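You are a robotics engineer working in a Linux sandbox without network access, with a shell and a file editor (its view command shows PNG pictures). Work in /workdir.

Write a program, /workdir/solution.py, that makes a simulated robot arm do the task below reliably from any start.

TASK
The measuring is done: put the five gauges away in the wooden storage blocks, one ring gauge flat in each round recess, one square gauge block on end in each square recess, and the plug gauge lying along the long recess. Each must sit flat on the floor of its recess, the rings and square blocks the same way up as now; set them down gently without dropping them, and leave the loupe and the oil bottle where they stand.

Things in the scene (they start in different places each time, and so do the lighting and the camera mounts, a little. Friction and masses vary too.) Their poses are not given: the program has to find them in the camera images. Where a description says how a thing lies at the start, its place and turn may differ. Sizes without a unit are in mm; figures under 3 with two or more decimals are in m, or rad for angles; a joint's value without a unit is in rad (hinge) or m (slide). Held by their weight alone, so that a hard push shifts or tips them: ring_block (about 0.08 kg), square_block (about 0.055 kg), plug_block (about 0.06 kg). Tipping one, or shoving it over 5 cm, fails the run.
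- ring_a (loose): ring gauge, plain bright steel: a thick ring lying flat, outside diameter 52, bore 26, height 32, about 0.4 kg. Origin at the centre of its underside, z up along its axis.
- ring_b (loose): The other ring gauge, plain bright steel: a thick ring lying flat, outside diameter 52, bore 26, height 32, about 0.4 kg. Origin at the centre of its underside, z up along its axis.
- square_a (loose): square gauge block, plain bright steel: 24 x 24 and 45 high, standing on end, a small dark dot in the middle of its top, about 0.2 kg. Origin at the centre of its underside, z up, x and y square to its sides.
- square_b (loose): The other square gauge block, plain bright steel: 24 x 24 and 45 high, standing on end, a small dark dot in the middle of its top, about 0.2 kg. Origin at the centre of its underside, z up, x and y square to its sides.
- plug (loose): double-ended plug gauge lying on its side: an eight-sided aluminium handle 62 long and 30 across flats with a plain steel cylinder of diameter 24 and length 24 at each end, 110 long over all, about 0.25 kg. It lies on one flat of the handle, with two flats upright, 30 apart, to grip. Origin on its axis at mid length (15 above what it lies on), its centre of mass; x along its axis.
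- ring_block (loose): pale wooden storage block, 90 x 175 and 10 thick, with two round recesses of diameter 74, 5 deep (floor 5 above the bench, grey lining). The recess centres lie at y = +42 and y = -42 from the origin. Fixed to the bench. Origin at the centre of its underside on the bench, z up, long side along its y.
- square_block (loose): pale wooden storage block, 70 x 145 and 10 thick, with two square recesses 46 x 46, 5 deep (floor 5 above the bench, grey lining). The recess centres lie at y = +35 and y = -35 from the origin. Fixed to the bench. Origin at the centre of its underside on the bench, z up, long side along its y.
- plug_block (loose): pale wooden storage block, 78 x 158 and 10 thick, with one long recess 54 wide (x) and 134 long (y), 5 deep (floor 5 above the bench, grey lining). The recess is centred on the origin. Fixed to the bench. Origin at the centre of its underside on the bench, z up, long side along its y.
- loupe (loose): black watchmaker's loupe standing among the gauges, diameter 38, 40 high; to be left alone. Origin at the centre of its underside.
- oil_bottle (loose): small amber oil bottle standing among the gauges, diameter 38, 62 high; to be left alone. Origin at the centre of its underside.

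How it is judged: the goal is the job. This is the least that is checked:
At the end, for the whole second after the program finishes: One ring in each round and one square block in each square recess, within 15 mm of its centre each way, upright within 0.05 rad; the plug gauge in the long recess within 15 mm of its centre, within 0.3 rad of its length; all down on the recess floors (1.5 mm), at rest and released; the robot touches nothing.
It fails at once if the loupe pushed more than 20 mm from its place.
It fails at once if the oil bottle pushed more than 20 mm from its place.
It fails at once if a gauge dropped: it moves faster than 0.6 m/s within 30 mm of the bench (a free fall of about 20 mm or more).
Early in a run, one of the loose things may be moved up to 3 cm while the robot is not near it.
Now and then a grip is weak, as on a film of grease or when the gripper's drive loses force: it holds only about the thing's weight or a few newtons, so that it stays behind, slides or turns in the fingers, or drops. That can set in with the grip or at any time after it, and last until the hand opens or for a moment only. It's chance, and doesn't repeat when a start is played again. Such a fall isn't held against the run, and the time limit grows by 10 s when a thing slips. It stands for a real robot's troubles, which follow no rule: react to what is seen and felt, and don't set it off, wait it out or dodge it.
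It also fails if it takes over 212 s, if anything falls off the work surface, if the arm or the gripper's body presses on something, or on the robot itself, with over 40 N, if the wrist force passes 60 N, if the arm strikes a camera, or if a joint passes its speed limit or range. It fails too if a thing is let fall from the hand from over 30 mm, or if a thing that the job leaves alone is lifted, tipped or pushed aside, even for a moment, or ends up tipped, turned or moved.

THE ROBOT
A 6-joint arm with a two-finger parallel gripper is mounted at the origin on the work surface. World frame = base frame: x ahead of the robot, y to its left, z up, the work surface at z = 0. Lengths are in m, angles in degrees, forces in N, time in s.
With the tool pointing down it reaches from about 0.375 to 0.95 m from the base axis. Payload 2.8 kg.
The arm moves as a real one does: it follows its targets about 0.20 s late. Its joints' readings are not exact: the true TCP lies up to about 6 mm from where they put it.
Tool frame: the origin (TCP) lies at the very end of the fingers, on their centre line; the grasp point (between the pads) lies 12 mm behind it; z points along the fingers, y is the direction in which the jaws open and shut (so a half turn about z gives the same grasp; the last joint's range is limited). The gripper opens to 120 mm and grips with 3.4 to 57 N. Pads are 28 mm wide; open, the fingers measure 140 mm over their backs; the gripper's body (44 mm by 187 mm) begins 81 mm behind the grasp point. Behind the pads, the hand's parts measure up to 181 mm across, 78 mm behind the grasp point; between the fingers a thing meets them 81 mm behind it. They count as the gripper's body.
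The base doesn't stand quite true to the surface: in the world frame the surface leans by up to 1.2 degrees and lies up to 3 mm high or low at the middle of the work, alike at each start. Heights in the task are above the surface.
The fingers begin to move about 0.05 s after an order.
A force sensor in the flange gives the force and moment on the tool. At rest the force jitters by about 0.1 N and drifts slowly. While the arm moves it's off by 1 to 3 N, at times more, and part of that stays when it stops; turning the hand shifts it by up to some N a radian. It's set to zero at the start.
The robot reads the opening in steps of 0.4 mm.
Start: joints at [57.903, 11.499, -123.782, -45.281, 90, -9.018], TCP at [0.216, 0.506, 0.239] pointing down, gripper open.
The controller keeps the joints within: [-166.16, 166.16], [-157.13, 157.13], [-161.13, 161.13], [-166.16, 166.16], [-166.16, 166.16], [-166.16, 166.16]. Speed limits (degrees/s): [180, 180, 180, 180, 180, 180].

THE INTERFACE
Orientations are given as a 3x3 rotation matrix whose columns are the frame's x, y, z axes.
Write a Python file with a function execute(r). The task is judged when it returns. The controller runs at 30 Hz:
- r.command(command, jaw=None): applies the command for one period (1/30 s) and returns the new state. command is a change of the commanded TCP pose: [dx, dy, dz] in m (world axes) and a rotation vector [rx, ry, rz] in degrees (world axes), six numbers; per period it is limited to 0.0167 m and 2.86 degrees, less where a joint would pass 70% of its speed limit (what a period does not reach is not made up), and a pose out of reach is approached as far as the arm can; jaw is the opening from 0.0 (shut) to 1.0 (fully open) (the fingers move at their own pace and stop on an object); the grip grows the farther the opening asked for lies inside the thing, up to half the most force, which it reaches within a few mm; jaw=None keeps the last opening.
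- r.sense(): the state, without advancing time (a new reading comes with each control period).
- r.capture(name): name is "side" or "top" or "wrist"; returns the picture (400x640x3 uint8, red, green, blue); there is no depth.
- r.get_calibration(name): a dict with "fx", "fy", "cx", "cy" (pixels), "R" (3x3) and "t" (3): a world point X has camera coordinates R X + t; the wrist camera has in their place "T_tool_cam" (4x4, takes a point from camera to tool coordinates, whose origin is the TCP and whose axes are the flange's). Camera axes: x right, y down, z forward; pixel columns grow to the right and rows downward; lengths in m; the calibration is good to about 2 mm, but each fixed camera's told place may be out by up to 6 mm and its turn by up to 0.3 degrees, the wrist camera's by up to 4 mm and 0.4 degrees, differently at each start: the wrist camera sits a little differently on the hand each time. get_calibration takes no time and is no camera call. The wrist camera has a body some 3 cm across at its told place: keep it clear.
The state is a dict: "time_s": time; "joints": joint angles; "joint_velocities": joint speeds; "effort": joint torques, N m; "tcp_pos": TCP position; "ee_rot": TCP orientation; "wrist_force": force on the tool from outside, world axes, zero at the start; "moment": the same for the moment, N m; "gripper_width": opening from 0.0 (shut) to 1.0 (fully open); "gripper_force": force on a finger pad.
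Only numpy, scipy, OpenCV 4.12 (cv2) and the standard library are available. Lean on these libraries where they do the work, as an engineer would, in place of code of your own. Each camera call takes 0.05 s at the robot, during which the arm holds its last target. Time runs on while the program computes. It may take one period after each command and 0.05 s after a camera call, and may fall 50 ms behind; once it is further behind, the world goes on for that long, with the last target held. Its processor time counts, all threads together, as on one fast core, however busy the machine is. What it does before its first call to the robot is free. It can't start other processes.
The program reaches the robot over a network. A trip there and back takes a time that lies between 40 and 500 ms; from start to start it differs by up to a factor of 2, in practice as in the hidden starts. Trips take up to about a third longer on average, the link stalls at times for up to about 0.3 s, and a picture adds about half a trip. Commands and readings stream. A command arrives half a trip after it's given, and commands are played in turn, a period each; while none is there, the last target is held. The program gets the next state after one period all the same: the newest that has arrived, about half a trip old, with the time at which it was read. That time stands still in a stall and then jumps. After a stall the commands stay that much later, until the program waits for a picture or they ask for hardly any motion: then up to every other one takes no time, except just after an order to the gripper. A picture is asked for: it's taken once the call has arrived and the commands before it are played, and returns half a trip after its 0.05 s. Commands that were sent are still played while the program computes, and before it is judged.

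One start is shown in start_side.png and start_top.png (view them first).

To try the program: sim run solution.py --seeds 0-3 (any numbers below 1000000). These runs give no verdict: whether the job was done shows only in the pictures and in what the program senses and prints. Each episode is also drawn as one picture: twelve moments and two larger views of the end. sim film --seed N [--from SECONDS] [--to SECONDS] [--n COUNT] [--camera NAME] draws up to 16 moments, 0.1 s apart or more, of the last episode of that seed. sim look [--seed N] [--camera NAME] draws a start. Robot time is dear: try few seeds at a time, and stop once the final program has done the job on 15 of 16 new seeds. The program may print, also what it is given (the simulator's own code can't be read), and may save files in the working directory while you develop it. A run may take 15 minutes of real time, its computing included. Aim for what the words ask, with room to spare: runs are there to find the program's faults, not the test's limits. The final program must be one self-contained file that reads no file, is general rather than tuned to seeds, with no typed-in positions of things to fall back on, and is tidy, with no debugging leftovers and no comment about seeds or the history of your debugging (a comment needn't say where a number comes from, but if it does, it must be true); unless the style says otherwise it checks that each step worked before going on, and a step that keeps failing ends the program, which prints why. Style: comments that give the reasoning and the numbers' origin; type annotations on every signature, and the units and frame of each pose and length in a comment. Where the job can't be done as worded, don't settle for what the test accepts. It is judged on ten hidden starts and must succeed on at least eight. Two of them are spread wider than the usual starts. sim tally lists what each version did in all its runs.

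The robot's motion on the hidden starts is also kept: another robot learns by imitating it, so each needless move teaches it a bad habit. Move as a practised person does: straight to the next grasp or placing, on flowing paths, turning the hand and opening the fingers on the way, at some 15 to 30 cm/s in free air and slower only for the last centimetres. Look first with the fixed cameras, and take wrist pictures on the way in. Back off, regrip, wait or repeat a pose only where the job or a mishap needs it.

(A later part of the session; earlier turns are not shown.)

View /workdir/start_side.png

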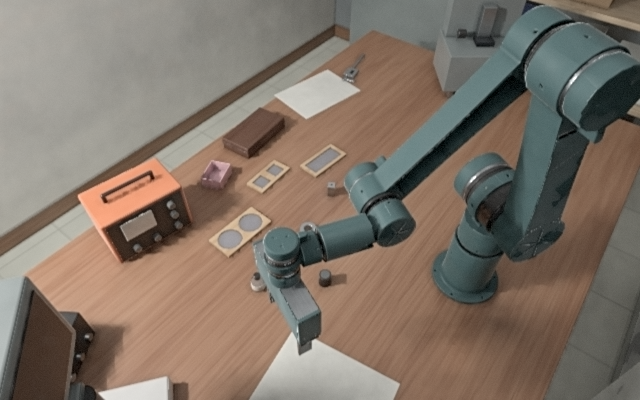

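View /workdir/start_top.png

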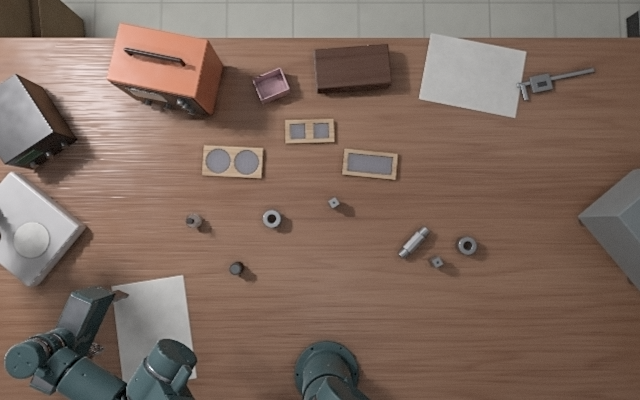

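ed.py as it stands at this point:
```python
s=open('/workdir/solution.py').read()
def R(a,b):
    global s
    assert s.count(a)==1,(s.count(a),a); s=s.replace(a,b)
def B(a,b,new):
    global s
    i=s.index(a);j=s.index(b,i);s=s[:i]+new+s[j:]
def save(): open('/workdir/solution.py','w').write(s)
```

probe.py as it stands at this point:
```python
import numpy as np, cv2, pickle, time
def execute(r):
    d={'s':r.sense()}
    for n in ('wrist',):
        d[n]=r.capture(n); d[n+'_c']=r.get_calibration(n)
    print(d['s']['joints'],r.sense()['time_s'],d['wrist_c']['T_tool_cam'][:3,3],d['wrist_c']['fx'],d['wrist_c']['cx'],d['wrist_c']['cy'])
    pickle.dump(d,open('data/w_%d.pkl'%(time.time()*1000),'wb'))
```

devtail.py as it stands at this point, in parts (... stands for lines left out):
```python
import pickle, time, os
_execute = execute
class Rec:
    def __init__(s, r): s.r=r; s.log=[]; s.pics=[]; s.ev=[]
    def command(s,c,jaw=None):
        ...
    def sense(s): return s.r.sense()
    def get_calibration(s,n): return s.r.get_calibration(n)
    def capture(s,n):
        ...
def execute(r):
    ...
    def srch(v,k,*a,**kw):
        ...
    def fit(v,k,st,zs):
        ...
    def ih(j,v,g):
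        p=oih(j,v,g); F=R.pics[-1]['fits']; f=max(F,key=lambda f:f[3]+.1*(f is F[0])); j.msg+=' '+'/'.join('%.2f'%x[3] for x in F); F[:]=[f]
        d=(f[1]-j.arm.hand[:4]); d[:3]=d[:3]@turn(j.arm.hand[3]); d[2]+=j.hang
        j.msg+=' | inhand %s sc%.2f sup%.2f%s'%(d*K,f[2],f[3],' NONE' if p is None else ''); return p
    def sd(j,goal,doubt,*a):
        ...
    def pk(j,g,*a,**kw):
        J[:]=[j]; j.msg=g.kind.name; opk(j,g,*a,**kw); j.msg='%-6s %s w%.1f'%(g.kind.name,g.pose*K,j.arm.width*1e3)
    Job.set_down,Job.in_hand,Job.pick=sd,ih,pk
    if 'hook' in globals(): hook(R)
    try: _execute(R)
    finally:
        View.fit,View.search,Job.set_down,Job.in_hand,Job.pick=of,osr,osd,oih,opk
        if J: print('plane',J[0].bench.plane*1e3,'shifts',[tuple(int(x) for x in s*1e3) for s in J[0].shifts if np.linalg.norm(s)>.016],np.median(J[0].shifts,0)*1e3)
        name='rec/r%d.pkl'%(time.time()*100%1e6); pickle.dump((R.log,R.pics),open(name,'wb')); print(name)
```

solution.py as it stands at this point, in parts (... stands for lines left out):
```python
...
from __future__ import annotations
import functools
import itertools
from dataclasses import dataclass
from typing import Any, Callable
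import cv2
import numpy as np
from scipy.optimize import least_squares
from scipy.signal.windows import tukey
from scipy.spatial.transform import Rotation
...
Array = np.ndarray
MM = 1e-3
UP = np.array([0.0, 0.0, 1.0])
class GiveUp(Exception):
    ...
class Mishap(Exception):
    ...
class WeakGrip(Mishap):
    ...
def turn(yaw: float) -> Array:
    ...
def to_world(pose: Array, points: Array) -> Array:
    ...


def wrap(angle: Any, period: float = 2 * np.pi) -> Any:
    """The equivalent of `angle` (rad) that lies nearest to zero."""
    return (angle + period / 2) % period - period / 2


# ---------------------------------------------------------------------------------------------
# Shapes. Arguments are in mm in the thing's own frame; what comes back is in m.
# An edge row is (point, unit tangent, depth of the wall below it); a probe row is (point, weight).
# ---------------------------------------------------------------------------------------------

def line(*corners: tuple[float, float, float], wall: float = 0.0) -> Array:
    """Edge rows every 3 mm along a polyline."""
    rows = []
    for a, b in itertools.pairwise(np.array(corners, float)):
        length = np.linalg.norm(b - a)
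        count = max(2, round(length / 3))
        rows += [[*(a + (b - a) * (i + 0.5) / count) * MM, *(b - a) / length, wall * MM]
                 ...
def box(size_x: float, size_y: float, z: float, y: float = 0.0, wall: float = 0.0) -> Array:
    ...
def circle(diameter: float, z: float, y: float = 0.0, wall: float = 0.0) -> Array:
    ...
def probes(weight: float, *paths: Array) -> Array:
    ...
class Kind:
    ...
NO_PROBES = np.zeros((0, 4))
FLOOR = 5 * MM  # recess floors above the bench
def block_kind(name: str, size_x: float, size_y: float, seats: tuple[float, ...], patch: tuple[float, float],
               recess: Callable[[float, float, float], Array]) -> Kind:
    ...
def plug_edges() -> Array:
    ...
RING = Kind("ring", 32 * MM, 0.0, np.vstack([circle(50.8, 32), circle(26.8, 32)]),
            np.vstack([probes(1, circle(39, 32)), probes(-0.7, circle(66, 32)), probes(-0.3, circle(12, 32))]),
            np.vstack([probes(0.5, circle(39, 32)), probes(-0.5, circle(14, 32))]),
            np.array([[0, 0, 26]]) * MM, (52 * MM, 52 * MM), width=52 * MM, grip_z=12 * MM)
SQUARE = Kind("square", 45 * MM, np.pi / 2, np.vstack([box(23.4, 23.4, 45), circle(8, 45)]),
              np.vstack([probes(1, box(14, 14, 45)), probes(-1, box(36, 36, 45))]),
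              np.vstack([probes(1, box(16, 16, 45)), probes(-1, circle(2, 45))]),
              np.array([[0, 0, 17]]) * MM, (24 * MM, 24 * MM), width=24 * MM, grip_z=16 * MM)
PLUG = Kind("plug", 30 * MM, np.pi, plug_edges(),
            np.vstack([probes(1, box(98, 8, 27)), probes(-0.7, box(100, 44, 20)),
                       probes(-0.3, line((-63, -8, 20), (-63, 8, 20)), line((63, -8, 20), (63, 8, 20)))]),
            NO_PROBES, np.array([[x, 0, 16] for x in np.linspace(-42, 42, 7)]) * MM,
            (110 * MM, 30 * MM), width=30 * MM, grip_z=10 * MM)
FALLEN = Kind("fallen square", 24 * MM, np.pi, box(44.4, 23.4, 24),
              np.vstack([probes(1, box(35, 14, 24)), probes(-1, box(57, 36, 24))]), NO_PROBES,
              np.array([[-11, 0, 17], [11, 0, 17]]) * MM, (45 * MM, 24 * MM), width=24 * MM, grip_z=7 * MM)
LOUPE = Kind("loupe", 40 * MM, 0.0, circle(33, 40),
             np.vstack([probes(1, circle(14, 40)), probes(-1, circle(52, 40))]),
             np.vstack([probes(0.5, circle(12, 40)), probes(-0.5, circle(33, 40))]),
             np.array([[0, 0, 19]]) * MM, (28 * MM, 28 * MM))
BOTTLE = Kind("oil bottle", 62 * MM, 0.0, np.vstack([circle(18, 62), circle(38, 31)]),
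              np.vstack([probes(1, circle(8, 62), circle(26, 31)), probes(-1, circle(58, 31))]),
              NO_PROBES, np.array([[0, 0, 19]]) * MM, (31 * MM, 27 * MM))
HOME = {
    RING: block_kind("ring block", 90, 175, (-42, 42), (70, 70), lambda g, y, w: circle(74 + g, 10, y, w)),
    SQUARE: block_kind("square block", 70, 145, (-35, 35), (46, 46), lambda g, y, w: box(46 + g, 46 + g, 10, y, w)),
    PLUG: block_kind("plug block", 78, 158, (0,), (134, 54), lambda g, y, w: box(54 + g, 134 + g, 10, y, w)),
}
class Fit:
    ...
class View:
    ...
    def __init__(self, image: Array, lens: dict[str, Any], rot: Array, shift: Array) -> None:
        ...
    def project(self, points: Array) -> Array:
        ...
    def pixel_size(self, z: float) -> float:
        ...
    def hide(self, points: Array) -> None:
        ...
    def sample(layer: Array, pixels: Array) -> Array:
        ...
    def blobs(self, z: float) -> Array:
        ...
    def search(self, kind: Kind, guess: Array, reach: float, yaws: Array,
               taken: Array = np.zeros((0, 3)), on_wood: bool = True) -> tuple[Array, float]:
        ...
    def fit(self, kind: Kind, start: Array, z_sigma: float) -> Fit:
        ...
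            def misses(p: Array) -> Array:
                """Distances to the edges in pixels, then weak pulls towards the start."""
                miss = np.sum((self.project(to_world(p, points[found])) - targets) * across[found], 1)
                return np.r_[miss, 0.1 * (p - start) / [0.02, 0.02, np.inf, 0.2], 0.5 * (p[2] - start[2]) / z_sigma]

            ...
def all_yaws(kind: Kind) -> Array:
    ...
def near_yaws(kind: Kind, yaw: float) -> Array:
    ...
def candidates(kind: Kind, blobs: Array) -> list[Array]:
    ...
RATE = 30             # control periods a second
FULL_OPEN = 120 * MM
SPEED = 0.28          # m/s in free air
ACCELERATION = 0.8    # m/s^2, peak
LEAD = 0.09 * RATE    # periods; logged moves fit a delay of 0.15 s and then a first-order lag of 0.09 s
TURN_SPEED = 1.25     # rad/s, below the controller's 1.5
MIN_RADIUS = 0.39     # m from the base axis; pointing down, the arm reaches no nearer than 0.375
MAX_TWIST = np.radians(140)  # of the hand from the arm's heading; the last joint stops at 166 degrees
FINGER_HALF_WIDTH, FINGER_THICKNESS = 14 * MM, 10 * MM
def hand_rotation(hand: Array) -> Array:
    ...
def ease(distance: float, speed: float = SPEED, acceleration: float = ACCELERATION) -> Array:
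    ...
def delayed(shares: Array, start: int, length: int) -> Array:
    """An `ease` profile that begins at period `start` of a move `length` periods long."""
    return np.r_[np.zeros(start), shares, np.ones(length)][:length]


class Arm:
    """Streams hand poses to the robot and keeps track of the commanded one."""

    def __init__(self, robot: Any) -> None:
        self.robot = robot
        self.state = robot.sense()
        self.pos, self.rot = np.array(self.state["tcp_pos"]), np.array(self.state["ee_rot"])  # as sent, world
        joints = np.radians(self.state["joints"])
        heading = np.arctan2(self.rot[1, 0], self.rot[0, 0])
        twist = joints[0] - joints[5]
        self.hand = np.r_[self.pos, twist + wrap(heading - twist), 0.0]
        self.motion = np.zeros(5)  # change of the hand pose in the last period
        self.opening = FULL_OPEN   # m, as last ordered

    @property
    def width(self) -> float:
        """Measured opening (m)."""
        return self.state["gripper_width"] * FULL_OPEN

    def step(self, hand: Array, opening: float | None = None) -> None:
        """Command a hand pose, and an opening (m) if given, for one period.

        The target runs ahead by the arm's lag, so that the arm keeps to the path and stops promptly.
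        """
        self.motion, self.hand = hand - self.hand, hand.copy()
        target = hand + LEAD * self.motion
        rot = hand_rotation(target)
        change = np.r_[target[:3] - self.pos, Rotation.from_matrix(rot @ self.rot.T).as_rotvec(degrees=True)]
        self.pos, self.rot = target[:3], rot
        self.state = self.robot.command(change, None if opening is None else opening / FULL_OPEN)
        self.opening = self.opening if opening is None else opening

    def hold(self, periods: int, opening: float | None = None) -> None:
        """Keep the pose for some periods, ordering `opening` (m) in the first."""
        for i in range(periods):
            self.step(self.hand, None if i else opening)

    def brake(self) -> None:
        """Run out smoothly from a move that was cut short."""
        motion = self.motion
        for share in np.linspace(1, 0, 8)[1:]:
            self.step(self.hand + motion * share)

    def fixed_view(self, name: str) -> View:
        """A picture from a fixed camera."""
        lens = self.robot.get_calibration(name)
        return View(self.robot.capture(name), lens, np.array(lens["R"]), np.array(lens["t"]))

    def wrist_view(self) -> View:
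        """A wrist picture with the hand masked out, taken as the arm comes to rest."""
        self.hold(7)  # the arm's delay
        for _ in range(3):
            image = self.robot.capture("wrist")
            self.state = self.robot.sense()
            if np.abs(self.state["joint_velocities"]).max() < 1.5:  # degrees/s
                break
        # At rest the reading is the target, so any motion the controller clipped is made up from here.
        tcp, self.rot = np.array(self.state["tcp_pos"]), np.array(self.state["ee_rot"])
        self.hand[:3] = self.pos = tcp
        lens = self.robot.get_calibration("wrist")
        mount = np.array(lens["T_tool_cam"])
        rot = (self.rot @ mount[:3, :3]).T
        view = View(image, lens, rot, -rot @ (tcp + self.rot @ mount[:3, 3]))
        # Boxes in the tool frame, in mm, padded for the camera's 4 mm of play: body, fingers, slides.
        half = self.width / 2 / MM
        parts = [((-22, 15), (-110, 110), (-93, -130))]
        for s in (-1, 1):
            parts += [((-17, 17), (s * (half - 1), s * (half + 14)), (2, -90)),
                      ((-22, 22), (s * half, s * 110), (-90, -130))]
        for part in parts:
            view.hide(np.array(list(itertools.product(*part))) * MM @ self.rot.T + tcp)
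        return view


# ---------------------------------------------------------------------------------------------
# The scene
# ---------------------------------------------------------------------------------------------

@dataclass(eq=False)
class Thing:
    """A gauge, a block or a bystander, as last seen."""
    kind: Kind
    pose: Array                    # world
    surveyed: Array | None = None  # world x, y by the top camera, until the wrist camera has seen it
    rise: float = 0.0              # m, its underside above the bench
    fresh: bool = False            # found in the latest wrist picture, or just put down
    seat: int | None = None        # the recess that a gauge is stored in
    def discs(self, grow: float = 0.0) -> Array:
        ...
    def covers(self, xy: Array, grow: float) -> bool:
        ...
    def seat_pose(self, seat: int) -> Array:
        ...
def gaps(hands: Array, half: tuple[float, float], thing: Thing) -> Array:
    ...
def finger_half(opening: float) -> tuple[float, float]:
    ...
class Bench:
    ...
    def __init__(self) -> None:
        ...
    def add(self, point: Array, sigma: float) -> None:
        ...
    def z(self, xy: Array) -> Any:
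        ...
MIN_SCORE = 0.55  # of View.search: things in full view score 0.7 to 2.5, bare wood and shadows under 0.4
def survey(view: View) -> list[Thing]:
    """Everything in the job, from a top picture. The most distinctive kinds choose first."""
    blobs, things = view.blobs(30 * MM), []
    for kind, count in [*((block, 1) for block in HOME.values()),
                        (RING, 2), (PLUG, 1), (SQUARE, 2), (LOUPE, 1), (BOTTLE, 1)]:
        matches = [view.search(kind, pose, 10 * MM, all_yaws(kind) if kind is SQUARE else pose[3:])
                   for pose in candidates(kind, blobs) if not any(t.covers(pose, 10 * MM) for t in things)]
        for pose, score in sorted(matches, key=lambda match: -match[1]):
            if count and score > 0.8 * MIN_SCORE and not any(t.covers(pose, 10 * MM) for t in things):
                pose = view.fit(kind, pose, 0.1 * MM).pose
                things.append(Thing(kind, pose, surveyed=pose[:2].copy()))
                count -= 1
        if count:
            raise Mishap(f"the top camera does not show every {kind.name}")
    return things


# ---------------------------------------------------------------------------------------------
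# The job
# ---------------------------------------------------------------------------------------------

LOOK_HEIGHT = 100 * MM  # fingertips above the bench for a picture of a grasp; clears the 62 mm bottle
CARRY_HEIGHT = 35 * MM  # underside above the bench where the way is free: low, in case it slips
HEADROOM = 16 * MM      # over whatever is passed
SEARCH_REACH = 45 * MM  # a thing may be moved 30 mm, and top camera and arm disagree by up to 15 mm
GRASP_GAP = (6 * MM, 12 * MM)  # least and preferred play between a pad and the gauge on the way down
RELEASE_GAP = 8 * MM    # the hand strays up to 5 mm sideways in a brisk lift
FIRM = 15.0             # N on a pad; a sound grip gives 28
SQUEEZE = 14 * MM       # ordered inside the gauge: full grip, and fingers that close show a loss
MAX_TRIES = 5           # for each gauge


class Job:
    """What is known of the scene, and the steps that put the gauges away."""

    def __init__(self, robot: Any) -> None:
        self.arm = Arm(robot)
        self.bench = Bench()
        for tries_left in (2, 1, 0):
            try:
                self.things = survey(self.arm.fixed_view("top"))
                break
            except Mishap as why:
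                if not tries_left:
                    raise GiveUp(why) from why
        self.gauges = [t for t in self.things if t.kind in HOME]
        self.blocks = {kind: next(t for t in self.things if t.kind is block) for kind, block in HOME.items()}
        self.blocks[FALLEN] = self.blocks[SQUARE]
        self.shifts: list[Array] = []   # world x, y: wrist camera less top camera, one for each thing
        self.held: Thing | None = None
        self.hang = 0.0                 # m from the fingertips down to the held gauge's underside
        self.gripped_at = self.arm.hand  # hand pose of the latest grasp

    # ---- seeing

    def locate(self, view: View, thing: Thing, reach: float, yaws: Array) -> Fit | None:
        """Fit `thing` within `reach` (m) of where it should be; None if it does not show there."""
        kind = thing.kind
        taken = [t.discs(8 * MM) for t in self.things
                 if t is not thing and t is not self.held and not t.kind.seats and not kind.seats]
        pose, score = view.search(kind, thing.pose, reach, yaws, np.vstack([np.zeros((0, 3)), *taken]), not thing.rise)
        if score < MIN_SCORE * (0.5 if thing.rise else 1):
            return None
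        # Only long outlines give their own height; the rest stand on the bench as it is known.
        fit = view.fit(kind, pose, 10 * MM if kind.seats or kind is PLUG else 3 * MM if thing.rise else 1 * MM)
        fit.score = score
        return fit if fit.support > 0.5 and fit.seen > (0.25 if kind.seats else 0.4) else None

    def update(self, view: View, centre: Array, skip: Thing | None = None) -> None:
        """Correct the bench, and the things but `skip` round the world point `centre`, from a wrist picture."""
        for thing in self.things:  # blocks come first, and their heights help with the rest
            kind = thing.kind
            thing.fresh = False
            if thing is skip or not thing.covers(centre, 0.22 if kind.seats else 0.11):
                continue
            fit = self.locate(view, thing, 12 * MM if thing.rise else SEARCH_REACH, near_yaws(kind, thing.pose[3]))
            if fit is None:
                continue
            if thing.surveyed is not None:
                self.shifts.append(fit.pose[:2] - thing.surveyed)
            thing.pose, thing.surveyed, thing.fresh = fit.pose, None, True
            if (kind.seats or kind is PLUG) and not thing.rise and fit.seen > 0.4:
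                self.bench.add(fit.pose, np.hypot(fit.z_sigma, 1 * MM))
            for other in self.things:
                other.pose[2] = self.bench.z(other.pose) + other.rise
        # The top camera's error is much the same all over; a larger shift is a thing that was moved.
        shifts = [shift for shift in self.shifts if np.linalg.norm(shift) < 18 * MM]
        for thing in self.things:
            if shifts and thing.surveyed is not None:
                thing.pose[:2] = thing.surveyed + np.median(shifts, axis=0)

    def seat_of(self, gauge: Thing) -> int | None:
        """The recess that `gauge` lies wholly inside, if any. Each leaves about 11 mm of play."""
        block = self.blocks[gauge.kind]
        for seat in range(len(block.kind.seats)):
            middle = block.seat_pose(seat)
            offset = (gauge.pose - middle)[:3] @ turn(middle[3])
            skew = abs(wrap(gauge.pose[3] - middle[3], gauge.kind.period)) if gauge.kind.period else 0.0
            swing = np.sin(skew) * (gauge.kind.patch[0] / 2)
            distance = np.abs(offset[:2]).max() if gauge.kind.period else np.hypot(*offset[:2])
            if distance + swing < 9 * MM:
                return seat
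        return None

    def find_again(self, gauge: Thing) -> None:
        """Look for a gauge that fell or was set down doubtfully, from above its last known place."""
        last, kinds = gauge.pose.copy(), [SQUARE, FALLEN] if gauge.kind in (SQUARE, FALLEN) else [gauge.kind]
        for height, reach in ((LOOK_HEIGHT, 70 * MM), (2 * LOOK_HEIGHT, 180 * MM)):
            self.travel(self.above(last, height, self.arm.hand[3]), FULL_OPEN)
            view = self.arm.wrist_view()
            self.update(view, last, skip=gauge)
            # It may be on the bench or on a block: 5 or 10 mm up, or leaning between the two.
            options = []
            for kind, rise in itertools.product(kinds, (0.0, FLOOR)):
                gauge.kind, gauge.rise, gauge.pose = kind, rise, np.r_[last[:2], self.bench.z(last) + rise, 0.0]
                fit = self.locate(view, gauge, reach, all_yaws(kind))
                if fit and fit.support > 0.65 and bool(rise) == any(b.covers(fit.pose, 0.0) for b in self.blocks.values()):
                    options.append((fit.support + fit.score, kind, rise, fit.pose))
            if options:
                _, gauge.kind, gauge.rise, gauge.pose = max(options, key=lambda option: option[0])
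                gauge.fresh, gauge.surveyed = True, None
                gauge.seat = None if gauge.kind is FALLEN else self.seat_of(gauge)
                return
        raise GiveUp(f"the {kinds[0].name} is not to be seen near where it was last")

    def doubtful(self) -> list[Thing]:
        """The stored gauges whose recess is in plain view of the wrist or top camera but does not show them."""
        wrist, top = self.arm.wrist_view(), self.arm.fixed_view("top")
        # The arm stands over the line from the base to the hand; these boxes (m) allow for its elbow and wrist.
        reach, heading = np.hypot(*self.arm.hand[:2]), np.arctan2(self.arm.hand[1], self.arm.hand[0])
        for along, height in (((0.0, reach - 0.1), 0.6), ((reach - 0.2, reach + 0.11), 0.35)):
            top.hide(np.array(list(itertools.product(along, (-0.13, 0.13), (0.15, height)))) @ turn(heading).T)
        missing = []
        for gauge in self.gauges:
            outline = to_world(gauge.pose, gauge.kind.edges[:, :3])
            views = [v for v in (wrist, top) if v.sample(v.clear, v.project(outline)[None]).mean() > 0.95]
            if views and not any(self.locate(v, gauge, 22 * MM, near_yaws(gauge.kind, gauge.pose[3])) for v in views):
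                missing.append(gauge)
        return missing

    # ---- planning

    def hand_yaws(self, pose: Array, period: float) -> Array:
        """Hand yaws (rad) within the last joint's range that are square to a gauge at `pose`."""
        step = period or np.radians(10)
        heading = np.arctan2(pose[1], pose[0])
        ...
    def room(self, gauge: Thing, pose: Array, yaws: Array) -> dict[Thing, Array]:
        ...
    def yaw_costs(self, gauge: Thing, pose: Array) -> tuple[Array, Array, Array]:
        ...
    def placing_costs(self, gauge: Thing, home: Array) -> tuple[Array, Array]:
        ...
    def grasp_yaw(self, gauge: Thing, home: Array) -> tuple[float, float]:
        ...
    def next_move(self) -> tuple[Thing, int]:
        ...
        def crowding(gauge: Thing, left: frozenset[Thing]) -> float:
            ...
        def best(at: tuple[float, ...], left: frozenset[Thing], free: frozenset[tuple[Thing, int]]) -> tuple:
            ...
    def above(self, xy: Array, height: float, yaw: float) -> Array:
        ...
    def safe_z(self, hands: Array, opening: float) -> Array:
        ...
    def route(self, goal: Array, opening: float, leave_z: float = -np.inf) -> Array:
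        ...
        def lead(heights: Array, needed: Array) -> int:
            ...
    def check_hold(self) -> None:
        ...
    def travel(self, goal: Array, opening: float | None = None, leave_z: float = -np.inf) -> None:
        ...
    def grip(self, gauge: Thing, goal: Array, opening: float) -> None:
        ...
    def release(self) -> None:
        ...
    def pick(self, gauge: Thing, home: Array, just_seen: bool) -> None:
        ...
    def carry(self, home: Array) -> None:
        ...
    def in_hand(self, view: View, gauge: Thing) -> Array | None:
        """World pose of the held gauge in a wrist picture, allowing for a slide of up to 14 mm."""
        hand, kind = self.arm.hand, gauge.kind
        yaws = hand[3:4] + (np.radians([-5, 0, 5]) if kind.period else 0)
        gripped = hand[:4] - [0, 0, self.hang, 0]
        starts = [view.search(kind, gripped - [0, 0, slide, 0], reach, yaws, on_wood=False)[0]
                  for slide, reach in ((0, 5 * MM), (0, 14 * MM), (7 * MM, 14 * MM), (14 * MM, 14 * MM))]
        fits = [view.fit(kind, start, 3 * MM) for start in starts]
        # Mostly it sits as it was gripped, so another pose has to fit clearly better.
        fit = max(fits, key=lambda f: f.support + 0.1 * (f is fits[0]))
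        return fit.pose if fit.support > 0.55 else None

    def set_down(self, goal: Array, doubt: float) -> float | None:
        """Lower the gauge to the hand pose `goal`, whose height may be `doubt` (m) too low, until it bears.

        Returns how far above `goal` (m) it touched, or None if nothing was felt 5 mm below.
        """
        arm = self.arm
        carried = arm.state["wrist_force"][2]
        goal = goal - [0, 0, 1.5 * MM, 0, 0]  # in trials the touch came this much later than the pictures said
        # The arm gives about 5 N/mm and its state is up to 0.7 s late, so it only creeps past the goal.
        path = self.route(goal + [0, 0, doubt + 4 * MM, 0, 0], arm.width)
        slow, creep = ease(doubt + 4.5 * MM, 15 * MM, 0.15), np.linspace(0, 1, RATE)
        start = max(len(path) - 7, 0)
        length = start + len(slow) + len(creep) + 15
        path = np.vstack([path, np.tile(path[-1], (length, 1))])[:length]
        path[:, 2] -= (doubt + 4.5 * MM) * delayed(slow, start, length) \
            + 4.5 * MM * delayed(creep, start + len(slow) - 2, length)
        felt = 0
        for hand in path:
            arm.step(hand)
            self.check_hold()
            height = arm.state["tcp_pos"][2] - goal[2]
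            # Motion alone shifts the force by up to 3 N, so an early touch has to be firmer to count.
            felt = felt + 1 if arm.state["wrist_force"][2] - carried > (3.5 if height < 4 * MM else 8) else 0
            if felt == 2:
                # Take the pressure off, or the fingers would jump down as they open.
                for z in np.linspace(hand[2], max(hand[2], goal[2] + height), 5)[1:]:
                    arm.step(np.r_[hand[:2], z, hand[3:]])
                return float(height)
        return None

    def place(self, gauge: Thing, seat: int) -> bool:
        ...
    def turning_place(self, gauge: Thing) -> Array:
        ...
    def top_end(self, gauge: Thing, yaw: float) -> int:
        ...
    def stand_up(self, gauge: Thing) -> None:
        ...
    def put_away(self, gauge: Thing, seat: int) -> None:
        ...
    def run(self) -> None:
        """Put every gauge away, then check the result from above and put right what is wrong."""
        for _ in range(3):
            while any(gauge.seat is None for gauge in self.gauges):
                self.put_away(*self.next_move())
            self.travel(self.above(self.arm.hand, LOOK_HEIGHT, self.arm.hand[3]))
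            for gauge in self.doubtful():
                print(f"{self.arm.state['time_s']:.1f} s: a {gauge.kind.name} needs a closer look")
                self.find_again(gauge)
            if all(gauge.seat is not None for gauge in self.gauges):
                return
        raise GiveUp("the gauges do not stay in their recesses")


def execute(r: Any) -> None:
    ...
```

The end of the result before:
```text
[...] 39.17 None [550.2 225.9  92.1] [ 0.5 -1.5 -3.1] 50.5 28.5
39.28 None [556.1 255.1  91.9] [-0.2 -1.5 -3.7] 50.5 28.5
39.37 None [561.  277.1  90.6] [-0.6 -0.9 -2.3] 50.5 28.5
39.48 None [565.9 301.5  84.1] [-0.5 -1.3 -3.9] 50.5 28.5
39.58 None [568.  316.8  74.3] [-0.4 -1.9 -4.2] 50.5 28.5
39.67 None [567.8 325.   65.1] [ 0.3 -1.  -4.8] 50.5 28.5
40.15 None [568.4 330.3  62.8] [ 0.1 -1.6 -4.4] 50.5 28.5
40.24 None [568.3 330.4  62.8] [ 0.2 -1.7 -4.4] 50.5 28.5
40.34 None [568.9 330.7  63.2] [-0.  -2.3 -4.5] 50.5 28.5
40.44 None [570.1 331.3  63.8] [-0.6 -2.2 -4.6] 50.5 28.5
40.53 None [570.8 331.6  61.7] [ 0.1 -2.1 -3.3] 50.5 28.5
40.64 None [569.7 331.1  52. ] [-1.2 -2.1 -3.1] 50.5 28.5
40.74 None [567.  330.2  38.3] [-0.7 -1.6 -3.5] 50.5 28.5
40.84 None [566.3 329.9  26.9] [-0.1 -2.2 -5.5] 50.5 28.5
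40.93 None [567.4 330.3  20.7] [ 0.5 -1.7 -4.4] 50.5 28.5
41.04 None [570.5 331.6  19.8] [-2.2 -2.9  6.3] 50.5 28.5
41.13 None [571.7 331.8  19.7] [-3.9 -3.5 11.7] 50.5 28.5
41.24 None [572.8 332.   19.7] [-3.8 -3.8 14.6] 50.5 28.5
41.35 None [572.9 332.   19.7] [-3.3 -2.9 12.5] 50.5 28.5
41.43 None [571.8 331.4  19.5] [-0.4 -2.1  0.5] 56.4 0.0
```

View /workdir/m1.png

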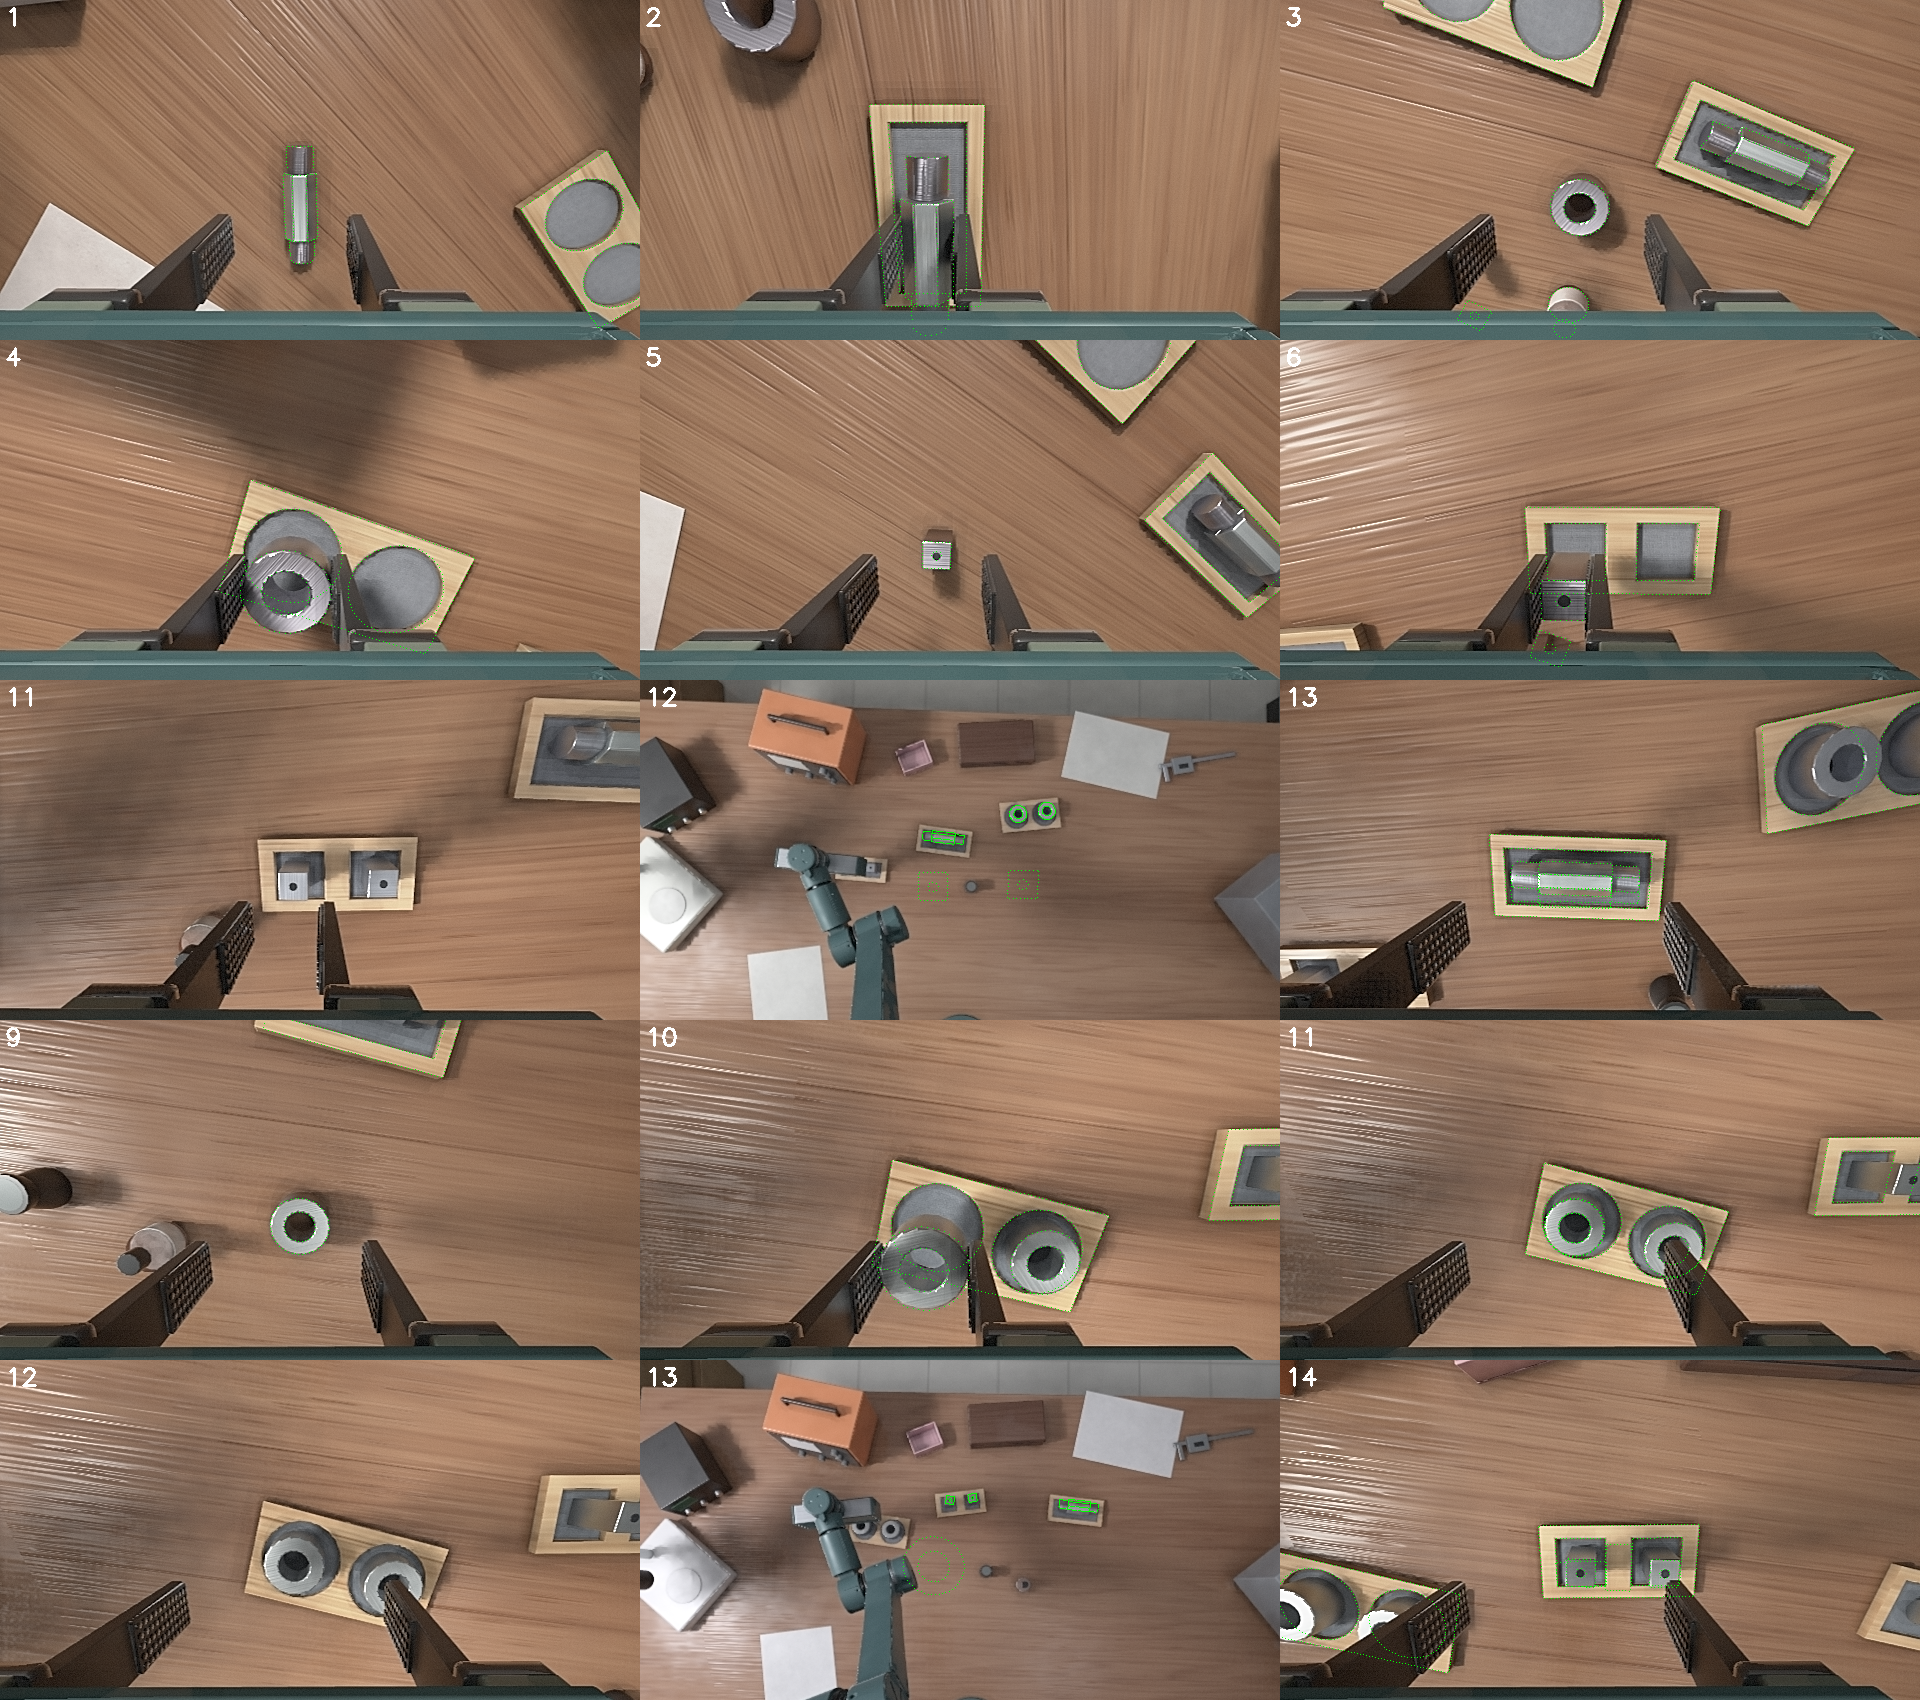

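```bash
cd /workdir; cat > t_f.py <<'E'
from solution import *
import pickle,glob,dataclasses
np.set_printoptions(precision=2,suppress=True,linewidth=200)
D=[]
for f in sorted(glob.glob('rec/r10*'))+['rec/r%d.pkl'%i for i in (4,5,6,7)]:
    log,pics=pickle.load(open(f,'rb'))
    D.append([(p['im'],p['cal'],p['after']['gripper_width']*60) for p in pics[1:] if p['n']=='wrist' and p['after']['gripper_force']<1 and p['after']['gripper_width']>.5][:4])
F=np.diag([1,-1,-1.])
def hv(im,cal):
    m=cal['T_tool_cam'];rot=(F@m[:3,:3]).T;return View(im,cal,rot,-rot@F@m[:3,3])
def edges(h,q):
    xf,b0,b1,p,xr,xb=q;rows=[]
    for s in(-1,1):
        rows+=[line((xf,s*(h+b0),1),(xf,s*(h+b1),60))]+2*[line((xf,s*(h+3),0),(xf,s*(h+b0-.5),0))]+2*[line((11,s*(h+p),0),(-11,s*(h+p),0))]+[line((-xr,s*(h+p),3),(-xr,s*(h+p),36))]
    return np.vstack(rows)
def kind(h,q): return Kind('f',0.0,np.pi,edges(h,q),NO_PROBES,NO_PROBES,np.array([[0,h+25,20]])*MM,(0,0))
if __name__=='__main__':
  V=[[(hv(im,c),h) for im,c,h in d] for d in D]
  def run(q,show=False):
    out=[];sup=[]
    for vs in V:
        o=[]
        for v,h in vs:
            k=kind(h,q);g=v.search(k,np.zeros(4),5*MM,[0],on_wood=False)[0];f=v.fit(k,g,5*MM);o.append(f.pose*[1e3,1e3,1e3,57.3]);sup.append(f.support)
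        out.append(np.median(o,0))
        if show: print(np.array(o).ravel(),np.array(sup[-len(o):]))
    return np.mean(sup),np.array(out)
  q=np.array([13,8.5,11.5,.7,13,0])
  for it in range(2):
    for i in (1,2,4,0):
        c=[q+np.eye(6)[i]*d for d in(-1,-.5,0,.5,1)];r=[run(x)[0] for x in c];q=c[int(np.argmax(r))];print(i,np.array(r),q)
  s,o=run(q,True);print(s,o.mean(0),o.std(0))
  T=[]
  for d,vs,p in list(zip(D,V,o))[:6]:
    v,h=vs[0];im=cv2.resize(d[0][0][...,::-1],None,fx=3,fy=3,interpolation=cv2.INTER_CUBIC)
    for u in v.project(to_world(p/[1e3,1e3,1e3,57.3],edges(h,q)[:,:3])): cv2.circle(im,tuple((u*3+1).round().astype(int)),1,(0,255,0),-1)
    T.append(im[620:1040,380:1330])
  cv2.imwrite('m1.png',np.vstack([np.hstack(T[i:i+2]) for i in(0,2,4)]))
E
python3 t_f.py
```

View /workdir/m1.png

```text
1 [0.75 0.84 0.9  0.95 0.94] [13.   9.  11.5  0.7 13.   0. ]
2 [0.88 0.92 0.95 0.92 0.85] [13.   9.  11.5  0.7 13.   0. ]
4 [0.85 0.9  0.95 0.96 0.95] [13.   9.  11.5  0.7 13.5  0. ]
0 [0.89 0.94 0.96 0.96 0.94] [13.5  9.  11.5  0.7 13.5  0. ]
1 [0.88 0.93 0.96 0.94 0.93] [13.5  9.  11.5  0.7 13.5  0. ]
2 [0.94 0.96 0.96 0.91 0.83] [13.5  9.  11.5  0.7 13.5  0. ]
4 [0.93 0.96 0.96 0.95 0.91] [13.5  9.  11.5  0.7 13.   0. ]
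0 [0.9  0.95 0.96 0.95 0.94] [13.5  9.  11.5  0.7 13.   0. ]
[ 3.84 -0.84 -0.94  0.09  3.96 -0.85 -0.35 -0.03  3.76 -0.8  -1.37  0.09  3.54 -0.99 -0.65 -0.13] [1.   0.94 0.99 0.93]
[0.87 1.05 2.32 0.56 0.8  1.2  2.38 0.41 0.78 1.19 2.12 0.51 0.69 1.23 1.89 0.55] [0.94 0.94 1.   0.98]
[ 1.83  0.1  -1.65  0.59  1.62 -0.04 -1.91  0.36  1.62  0.07 -2.1   0.45  1.86  0.08 -1.49  0.56] [1.   0.97 0.99 0.93]
[ 0.78 -1.09  4.1   0.36  0.98 -1.15  4.78  0.38  0.97 -1.22  5.12  0.28  0.96 -1.01  3.92  0.83] [0.95 0.91 0.94 0.99]
[ 1.01 -1.59  2.34  0.14  0.87 -1.48  1.37  0.21  0.92 -1.54  1.82  0.1   0.91 -1.58  1.59  0.15] [0.97 1.   1.   0.96]
[-0.11  1.44  1.74 -0.13 -0.01  1.49  1.55 -0.27  0.1   1.23  2.6  -0.24  0.15  1.24  2.55 -0.3 ] [0.98 0.94 0.97 0.94]
[-1.96 -0.39 -0.23  0.13 -2.12 -0.48 -0.32 -0.31 -2.03 -0.56  0.05 -0.3  -1.83 -0.59  1.   -0.14] [0.99 0.99 0.97 0.94]
[-0.56  2.89  2.22  0.4  -0.73  2.96  1.21  0.55 -0.62  2.84  2.17  0.41 -0.69  2.9   1.49  0.46] [0.92 0.96 1.   0.98]
[ 1.21 -0.08  2.87  0.12  1.36 -0.13  3.25  0.25  1.3  -0.02  3.69  0.32  1.31 -0.05  3.25  0.35] [0.84 0.85 0.96 0.96]
[-1.01 -1.06  3.17  0.65 -1.17 -1.01  2.18  0.59 -1.01 -1.07  3.67  0.44 -1.1  -1.08  2.46  0.62] [0.96 0.98 0.96 0.99]
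0.9594387755102041 [0.58 0.03 1.57 0.24] [1.54 1.32 1.82 0.29]
```

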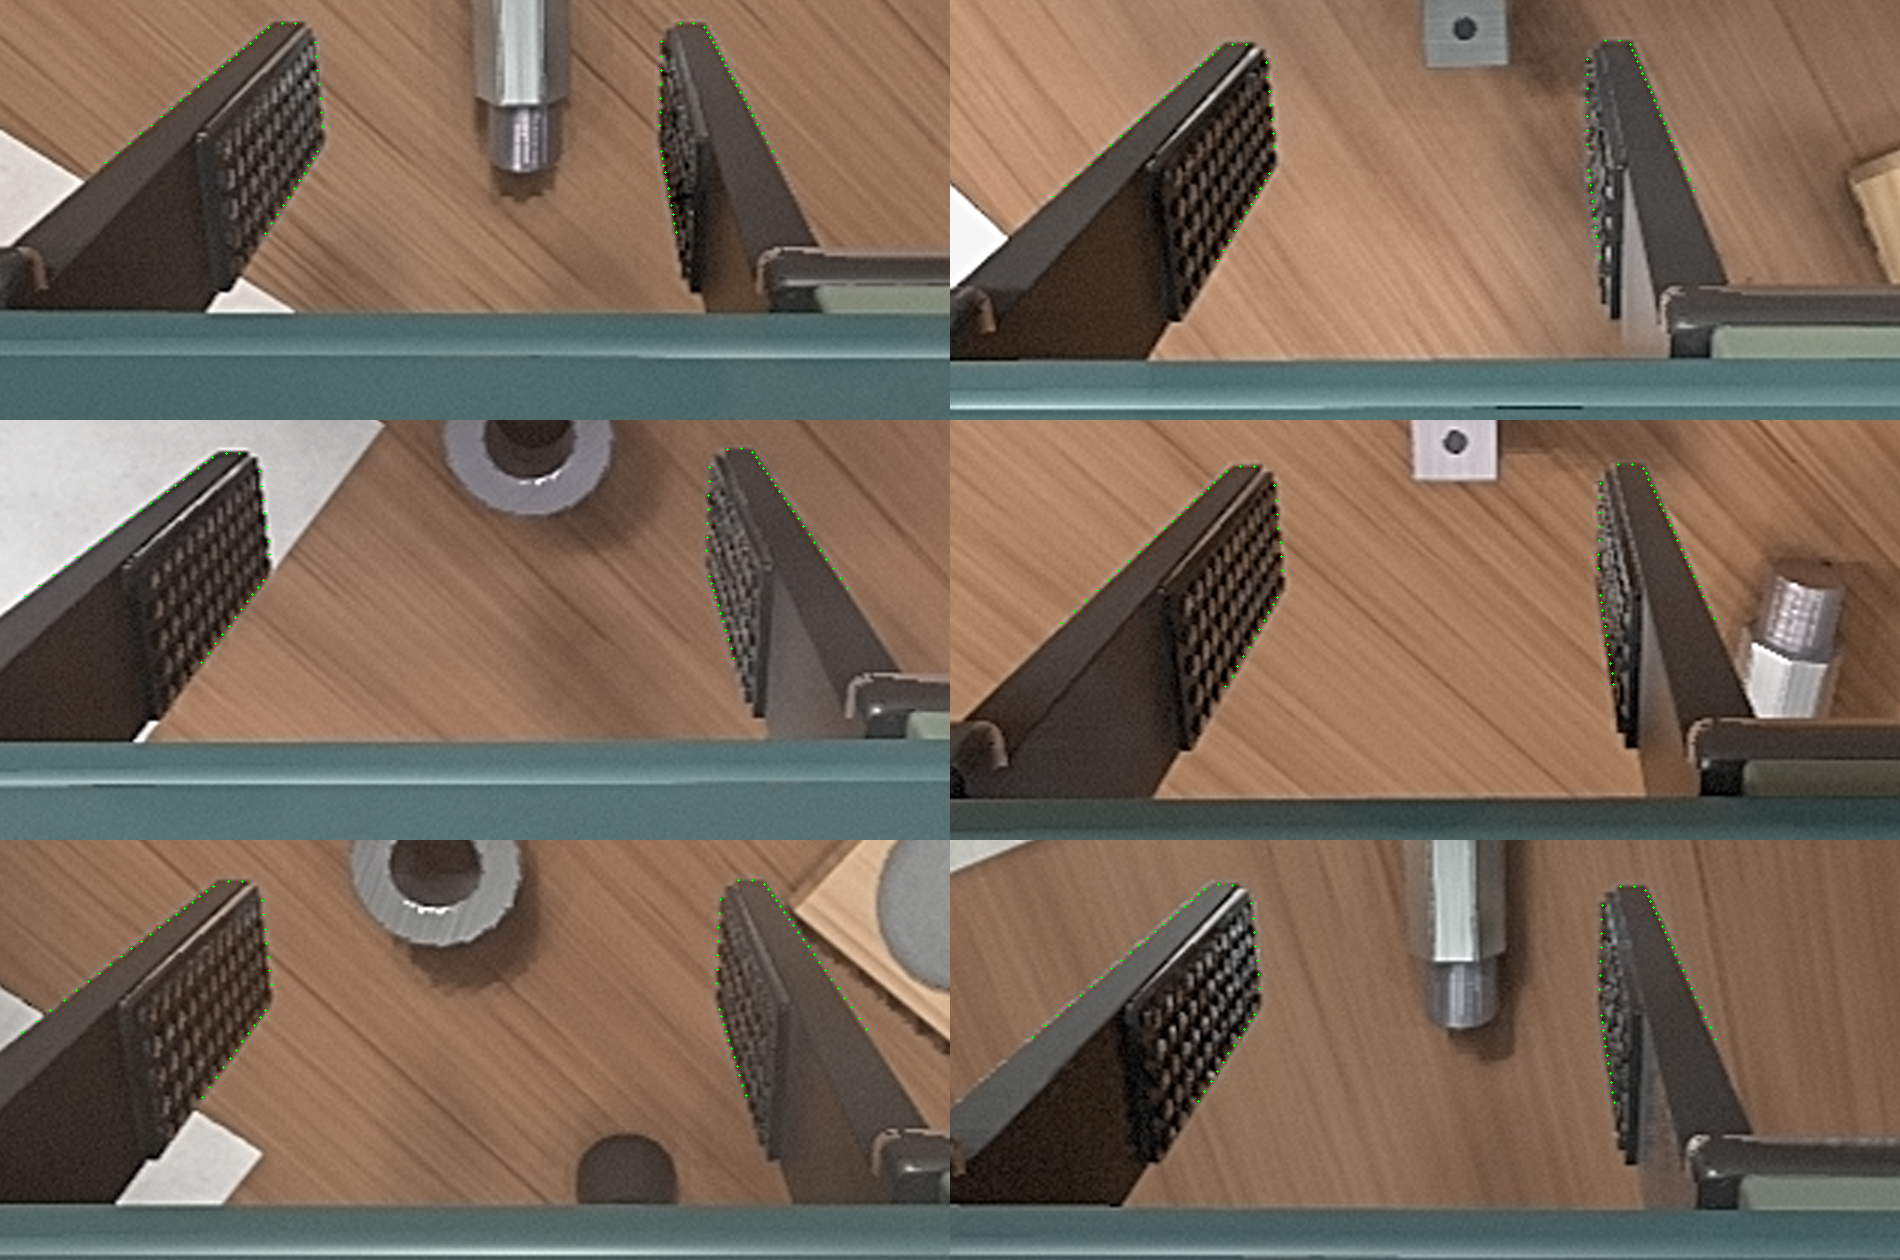

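```bash
cd /workdir; python3 - <<'E'
from ed import *
R('''HOME = {''','''HOME = {''')
R('''

# ---------------------------------------------------------------------------------------------
# Vision''','''

def fingers(opening: float) -> Kind:
    """The fingers' outline as the wrist camera sees it at `opening` (m): origin at the TCP, z up the hand.

    The sizes were fitted to wrist pictures from ten starts.
    """
    half, rows = opening / 2 / MM, []
    for s in (-1, 1):
        pad, back = s * (half + 0.7), s * (half + 9)
        rows += [line((13.5, back, 1), (13.5, back + s * 2.5, 60)), line((-13, pad, 3), (-13, pad, 36))]
        rows += 2 * [line((13.5, s * (half + 3), 0), (13.5, back - s * 0.5, 0)), line((11, pad, 0), (-11, pad, 0))]
    return Kind("fingers", 0.0, np.pi, np.vstack(rows), NO_PROBES, NO_PROBES,
                np.array([[0, half + 25, 20]]) * MM, (0.0, 0.0))


# ---------------------------------------------------------------------------------------------
# Vision''')
R('''                miss = np.sum((self.project(to_world(p, points[found]))''','''                turned = p if kind.period else np.r_[p[:3], start[3]]  # turning a circle would pass for a change of size
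                miss = np.sum((self.project(to_world(turned, points[found]))''')
R('''        self.opening = FULL_OPEN   # m, as last ordered
''','''        self.opening = FULL_OPEN   # m, as last ordered
        self.lens = robot.get_calibration("wrist")
        self.mount = np.array(self.lens["T_tool_cam"])  # camera to tool
        self.mount_checked = False
''')
B("    def fixed_view(","    def wrist_view",'''    def top_view(self) -> View:
        """A picture from the top camera."""
        lens = self.robot.get_calibration("top")
        return View(self.robot.capture("top"), lens, np.array(lens["R"]), np.array(lens["t"]))

    def view_from(self, image: Array, tcp: Array, rot: Array) -> View:
        """A wrist picture, placed by the TCP position (m) and tool orientation at which it was taken."""
        to_camera = (rot @ self.mount[:3, :3]).T
        return View(image, self.lens, to_camera, -to_camera @ (tcp + rot @ self.mount[:3, 3]))

    def check_mount(self, image: Array) -> None:
        """The camera sits up to 4 mm off its told place; the open fingers in `image` show by how much."""
        down, kind = hand_rotation(np.zeros(5)), fingers(self.width)
        view = self.view_from(image, np.zeros(3), down)
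        fit = view.fit(kind, view.search(kind, np.zeros(4), 6 * MM, np.zeros(1))[0], 5 * MM)
        if fit.support > 0.8 and np.linalg.norm(fit.pose[:3]) < 8 * MM:
            self.mount[:3, 3] -= down.T @ fit.pose[:3]
            self.mount_checked = True

''')
B('        lens = self.robot.get_calibration("wrist")\n        mount',"        half = self.width",'''        if not self.mount_checked and self.width > 60 * MM:
            self.check_mount(image)
        view = self.view_from(image, tcp, self.rot)
        # Boxes in the tool frame, in mm, a little oversize: the body, the fingers and their slides.
''')
R("((-22, 15), (-110","((-22, 17), (-110")
R('fixed_view("top"))\n                break','top_view())\n                break')
B("    def doubtful(","    # ---- planning","")
R('''    seat: int | None = None  ''','''    missed: bool = False           # not found when its place was last in plain view
    seat: int | None = None  ''')
R('''            fit = self.locate(view, thing, 12 * MM if thing.rise else SEARCH_REACH, near_yaws(kind, thing.pose[3]))
            if fit is None:
                continue
''','''            fit = self.locate(view, thing, 14 * MM if thing.rise else SEARCH_REACH, near_yaws(kind, thing.pose[3]))
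            if fit is None:
                outline = view.project(to_world(thing.pose, kind.edges[:, :3]))
                thing.missed |= bool(view.sample(view.clear, outline[None]).min() > 0.9)
                continue
''')
R("thing.pose, thing.surveyed, thing.fresh = fit.pose, None, True","thing.pose, thing.surveyed, thing.fresh, thing.missed = fit.pose, None, True, False")
R("if (kind.seats or kind is PLUG) and not thing.rise and fit.seen > 0.4:","if not thing.rise and fit.z_sigma < 1.5 * MM:")
B("        # Only long outlines","        fit.score =",'''        # Only a long outline in good view gives its own height; the rest stand on the bench as it is known.
        fit = view.fit(kind, pose, 10 * MM) if kind.seats or kind is PLUG else None
        if fit is None or fit.z_sigma >= 1.5 * MM:
            fit = view.fit(kind, pose, 2 * MM if thing.rise else 0.3 * MM)
            fit.z_sigma = np.inf
''')
B("            for gauge in self.doubtful():","            if all(gauge.seat",'''            self.update(self.arm.wrist_view(), self.arm.hand)
            for gauge in self.gauges:
                if gauge.missed:
                    print(f"{self.arm.state['time_s']:.1f} s: a stored {gauge.kind.name} needs a closer look")
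                    self.find_again(gauge)
''')
R("gauge.fresh, gauge.surveyed = True, None","gauge.surveyed, gauge.fresh, gauge.missed = None, True, False")
R('''                if fit and fit.support > 0.65 and bool(rise) == any(b.covers(fit.pose, 0.0) for b in self.blocks.values()):
                    options''','''                if fit is None or bool(rise) != any(block.covers(fit.pose, 0.0) for block in self.blocks.values()):
                    continue
                # It has to be grey too: the bar between the square recesses has a fallen square's outline.
                face = view.project(to_world(fit.pose, kind.grey[kind.grey[:, 3] > 0, :3]))
                if fit.support > 0.6 and view.sample(view.grey, face[None]).mean() > 0.55:
                    options''')
B("        starts = [view.search(kind, gripped","    def set_down",'''        fit = view.fit(kind, view.search(kind, gripped, 5 * MM, yaws, on_wood=False)[0],
                       0.3 * MM if kind is SQUARE else 3 * MM)  # the fingers hide the edges that give a square's size
        slid = max((view.fit(kind, view.search(kind, gripped - [0, 0, slide, 0], 14 * MM, yaws, on_wood=False)[0], 3 * MM)
                    for slide in (0, 7 * MM, 14 * MM)), key=lambda f: f.support)
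        # Mostly it sits as it was gripped, so another pose has to fit clearly better.
        if slid.support > fit.support + 0.2:
            fit = slid
        return fit.pose if fit.support > 0.55 else None

''')
save()
d=open('devtail.py').read().replace("+.1*(f is F[0])","+.2*(f is F[0])")
open('devtail.py','w').write(d)
E
(cat solution.py; cat <<'E'
def execute(r):
    np.set_printoptions(precision=1,suppress=True)
    j=Job(r);a=j.arm
    for b in sorted([t for t in j.things if t.kind.seats or t.kind is PLUG],key=lambda t:-t.pose[1]):
        j.travel(j.above(b.pose,.1,.2),.07);j.update(a.wrist_view(),b.pose)
    print('plane',j.bench.plane*1e3,'mount',a.mount[:3,3]*1e3,j.bench.rows[3:]/j.bench.rows[3:,:1]*1e3)
    for xy in ((.27,-.37),(.55,-.36),(.44,-.05),(.72,0),(.58,.02),(.33,.25),(.6,.45)):
        xy=np.array(xy)
        if any(t.covers(xy,.035) for t in j.things): continue
        j.travel(j.above(xy,.006,np.arctan2(xy[1],xy[0])),.005);a.hold(12);f0=a.state['wrist_force'][2];Z=[]
        for i in range(120):
            a.step(a.hand-[0,0,.004/30,0,0]);Z.append((a.state['tcp_pos'][2],a.state['wrist_force'][2]-f0))
            if Z[-1][1]>4:break
        print(xy*1e3,'touch %.1f vision %.1f'%(Z[-1][0]*1e3,j.bench.z(xy)*1e3))
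        j.travel(j.above(xy,.03,a.hand[3]))
E
) > probe.py; sim run probe.py --seeds 0
```

```text
seed 0: ran (41.28 s, 0.11 s of it while the program computed)
  peaks (forces smoothed over 0.04 s; joint_speed as a share of its limit): {'wrist_N': 35.87, 'joint_speed': 0.35}
  printed:
    plane [-4.4 -4.1  7.6] mount [  75.2   19.4 -160.7] [[1000.   105.7  303.7   -3.3]
     [1000.   142.8  108.5   -4.6]
     [1000.   104.7  302.9   -1.5]
     [1000.   141.2  108.9   -3.9]
     [1000.   129.8 -117.3   -6. ]
     [1000.   139.3  108.7   -4.5]
     [1000.   128.5 -116.3   -5.8]
     [1000.  -162.9 -245.5   -5.6]]
    [ 270. -370.] touch -2.6 vision -6.3
    [ 550. -360.] touch -6.0 vision -7.3
    [440. -50.] touch -1.7 vision -4.5
    [720.   0.] touch -5.6 vision -5.3
    [580.  20.] touch -3.5 vision -4.6
    [330. 250.] touch 0.8 vision -1.8
    [600. 450.] touch -2.8 vision -1.4
seed 0 drawn, picture: /workdir/pics/film_25_0.png
1 run
```

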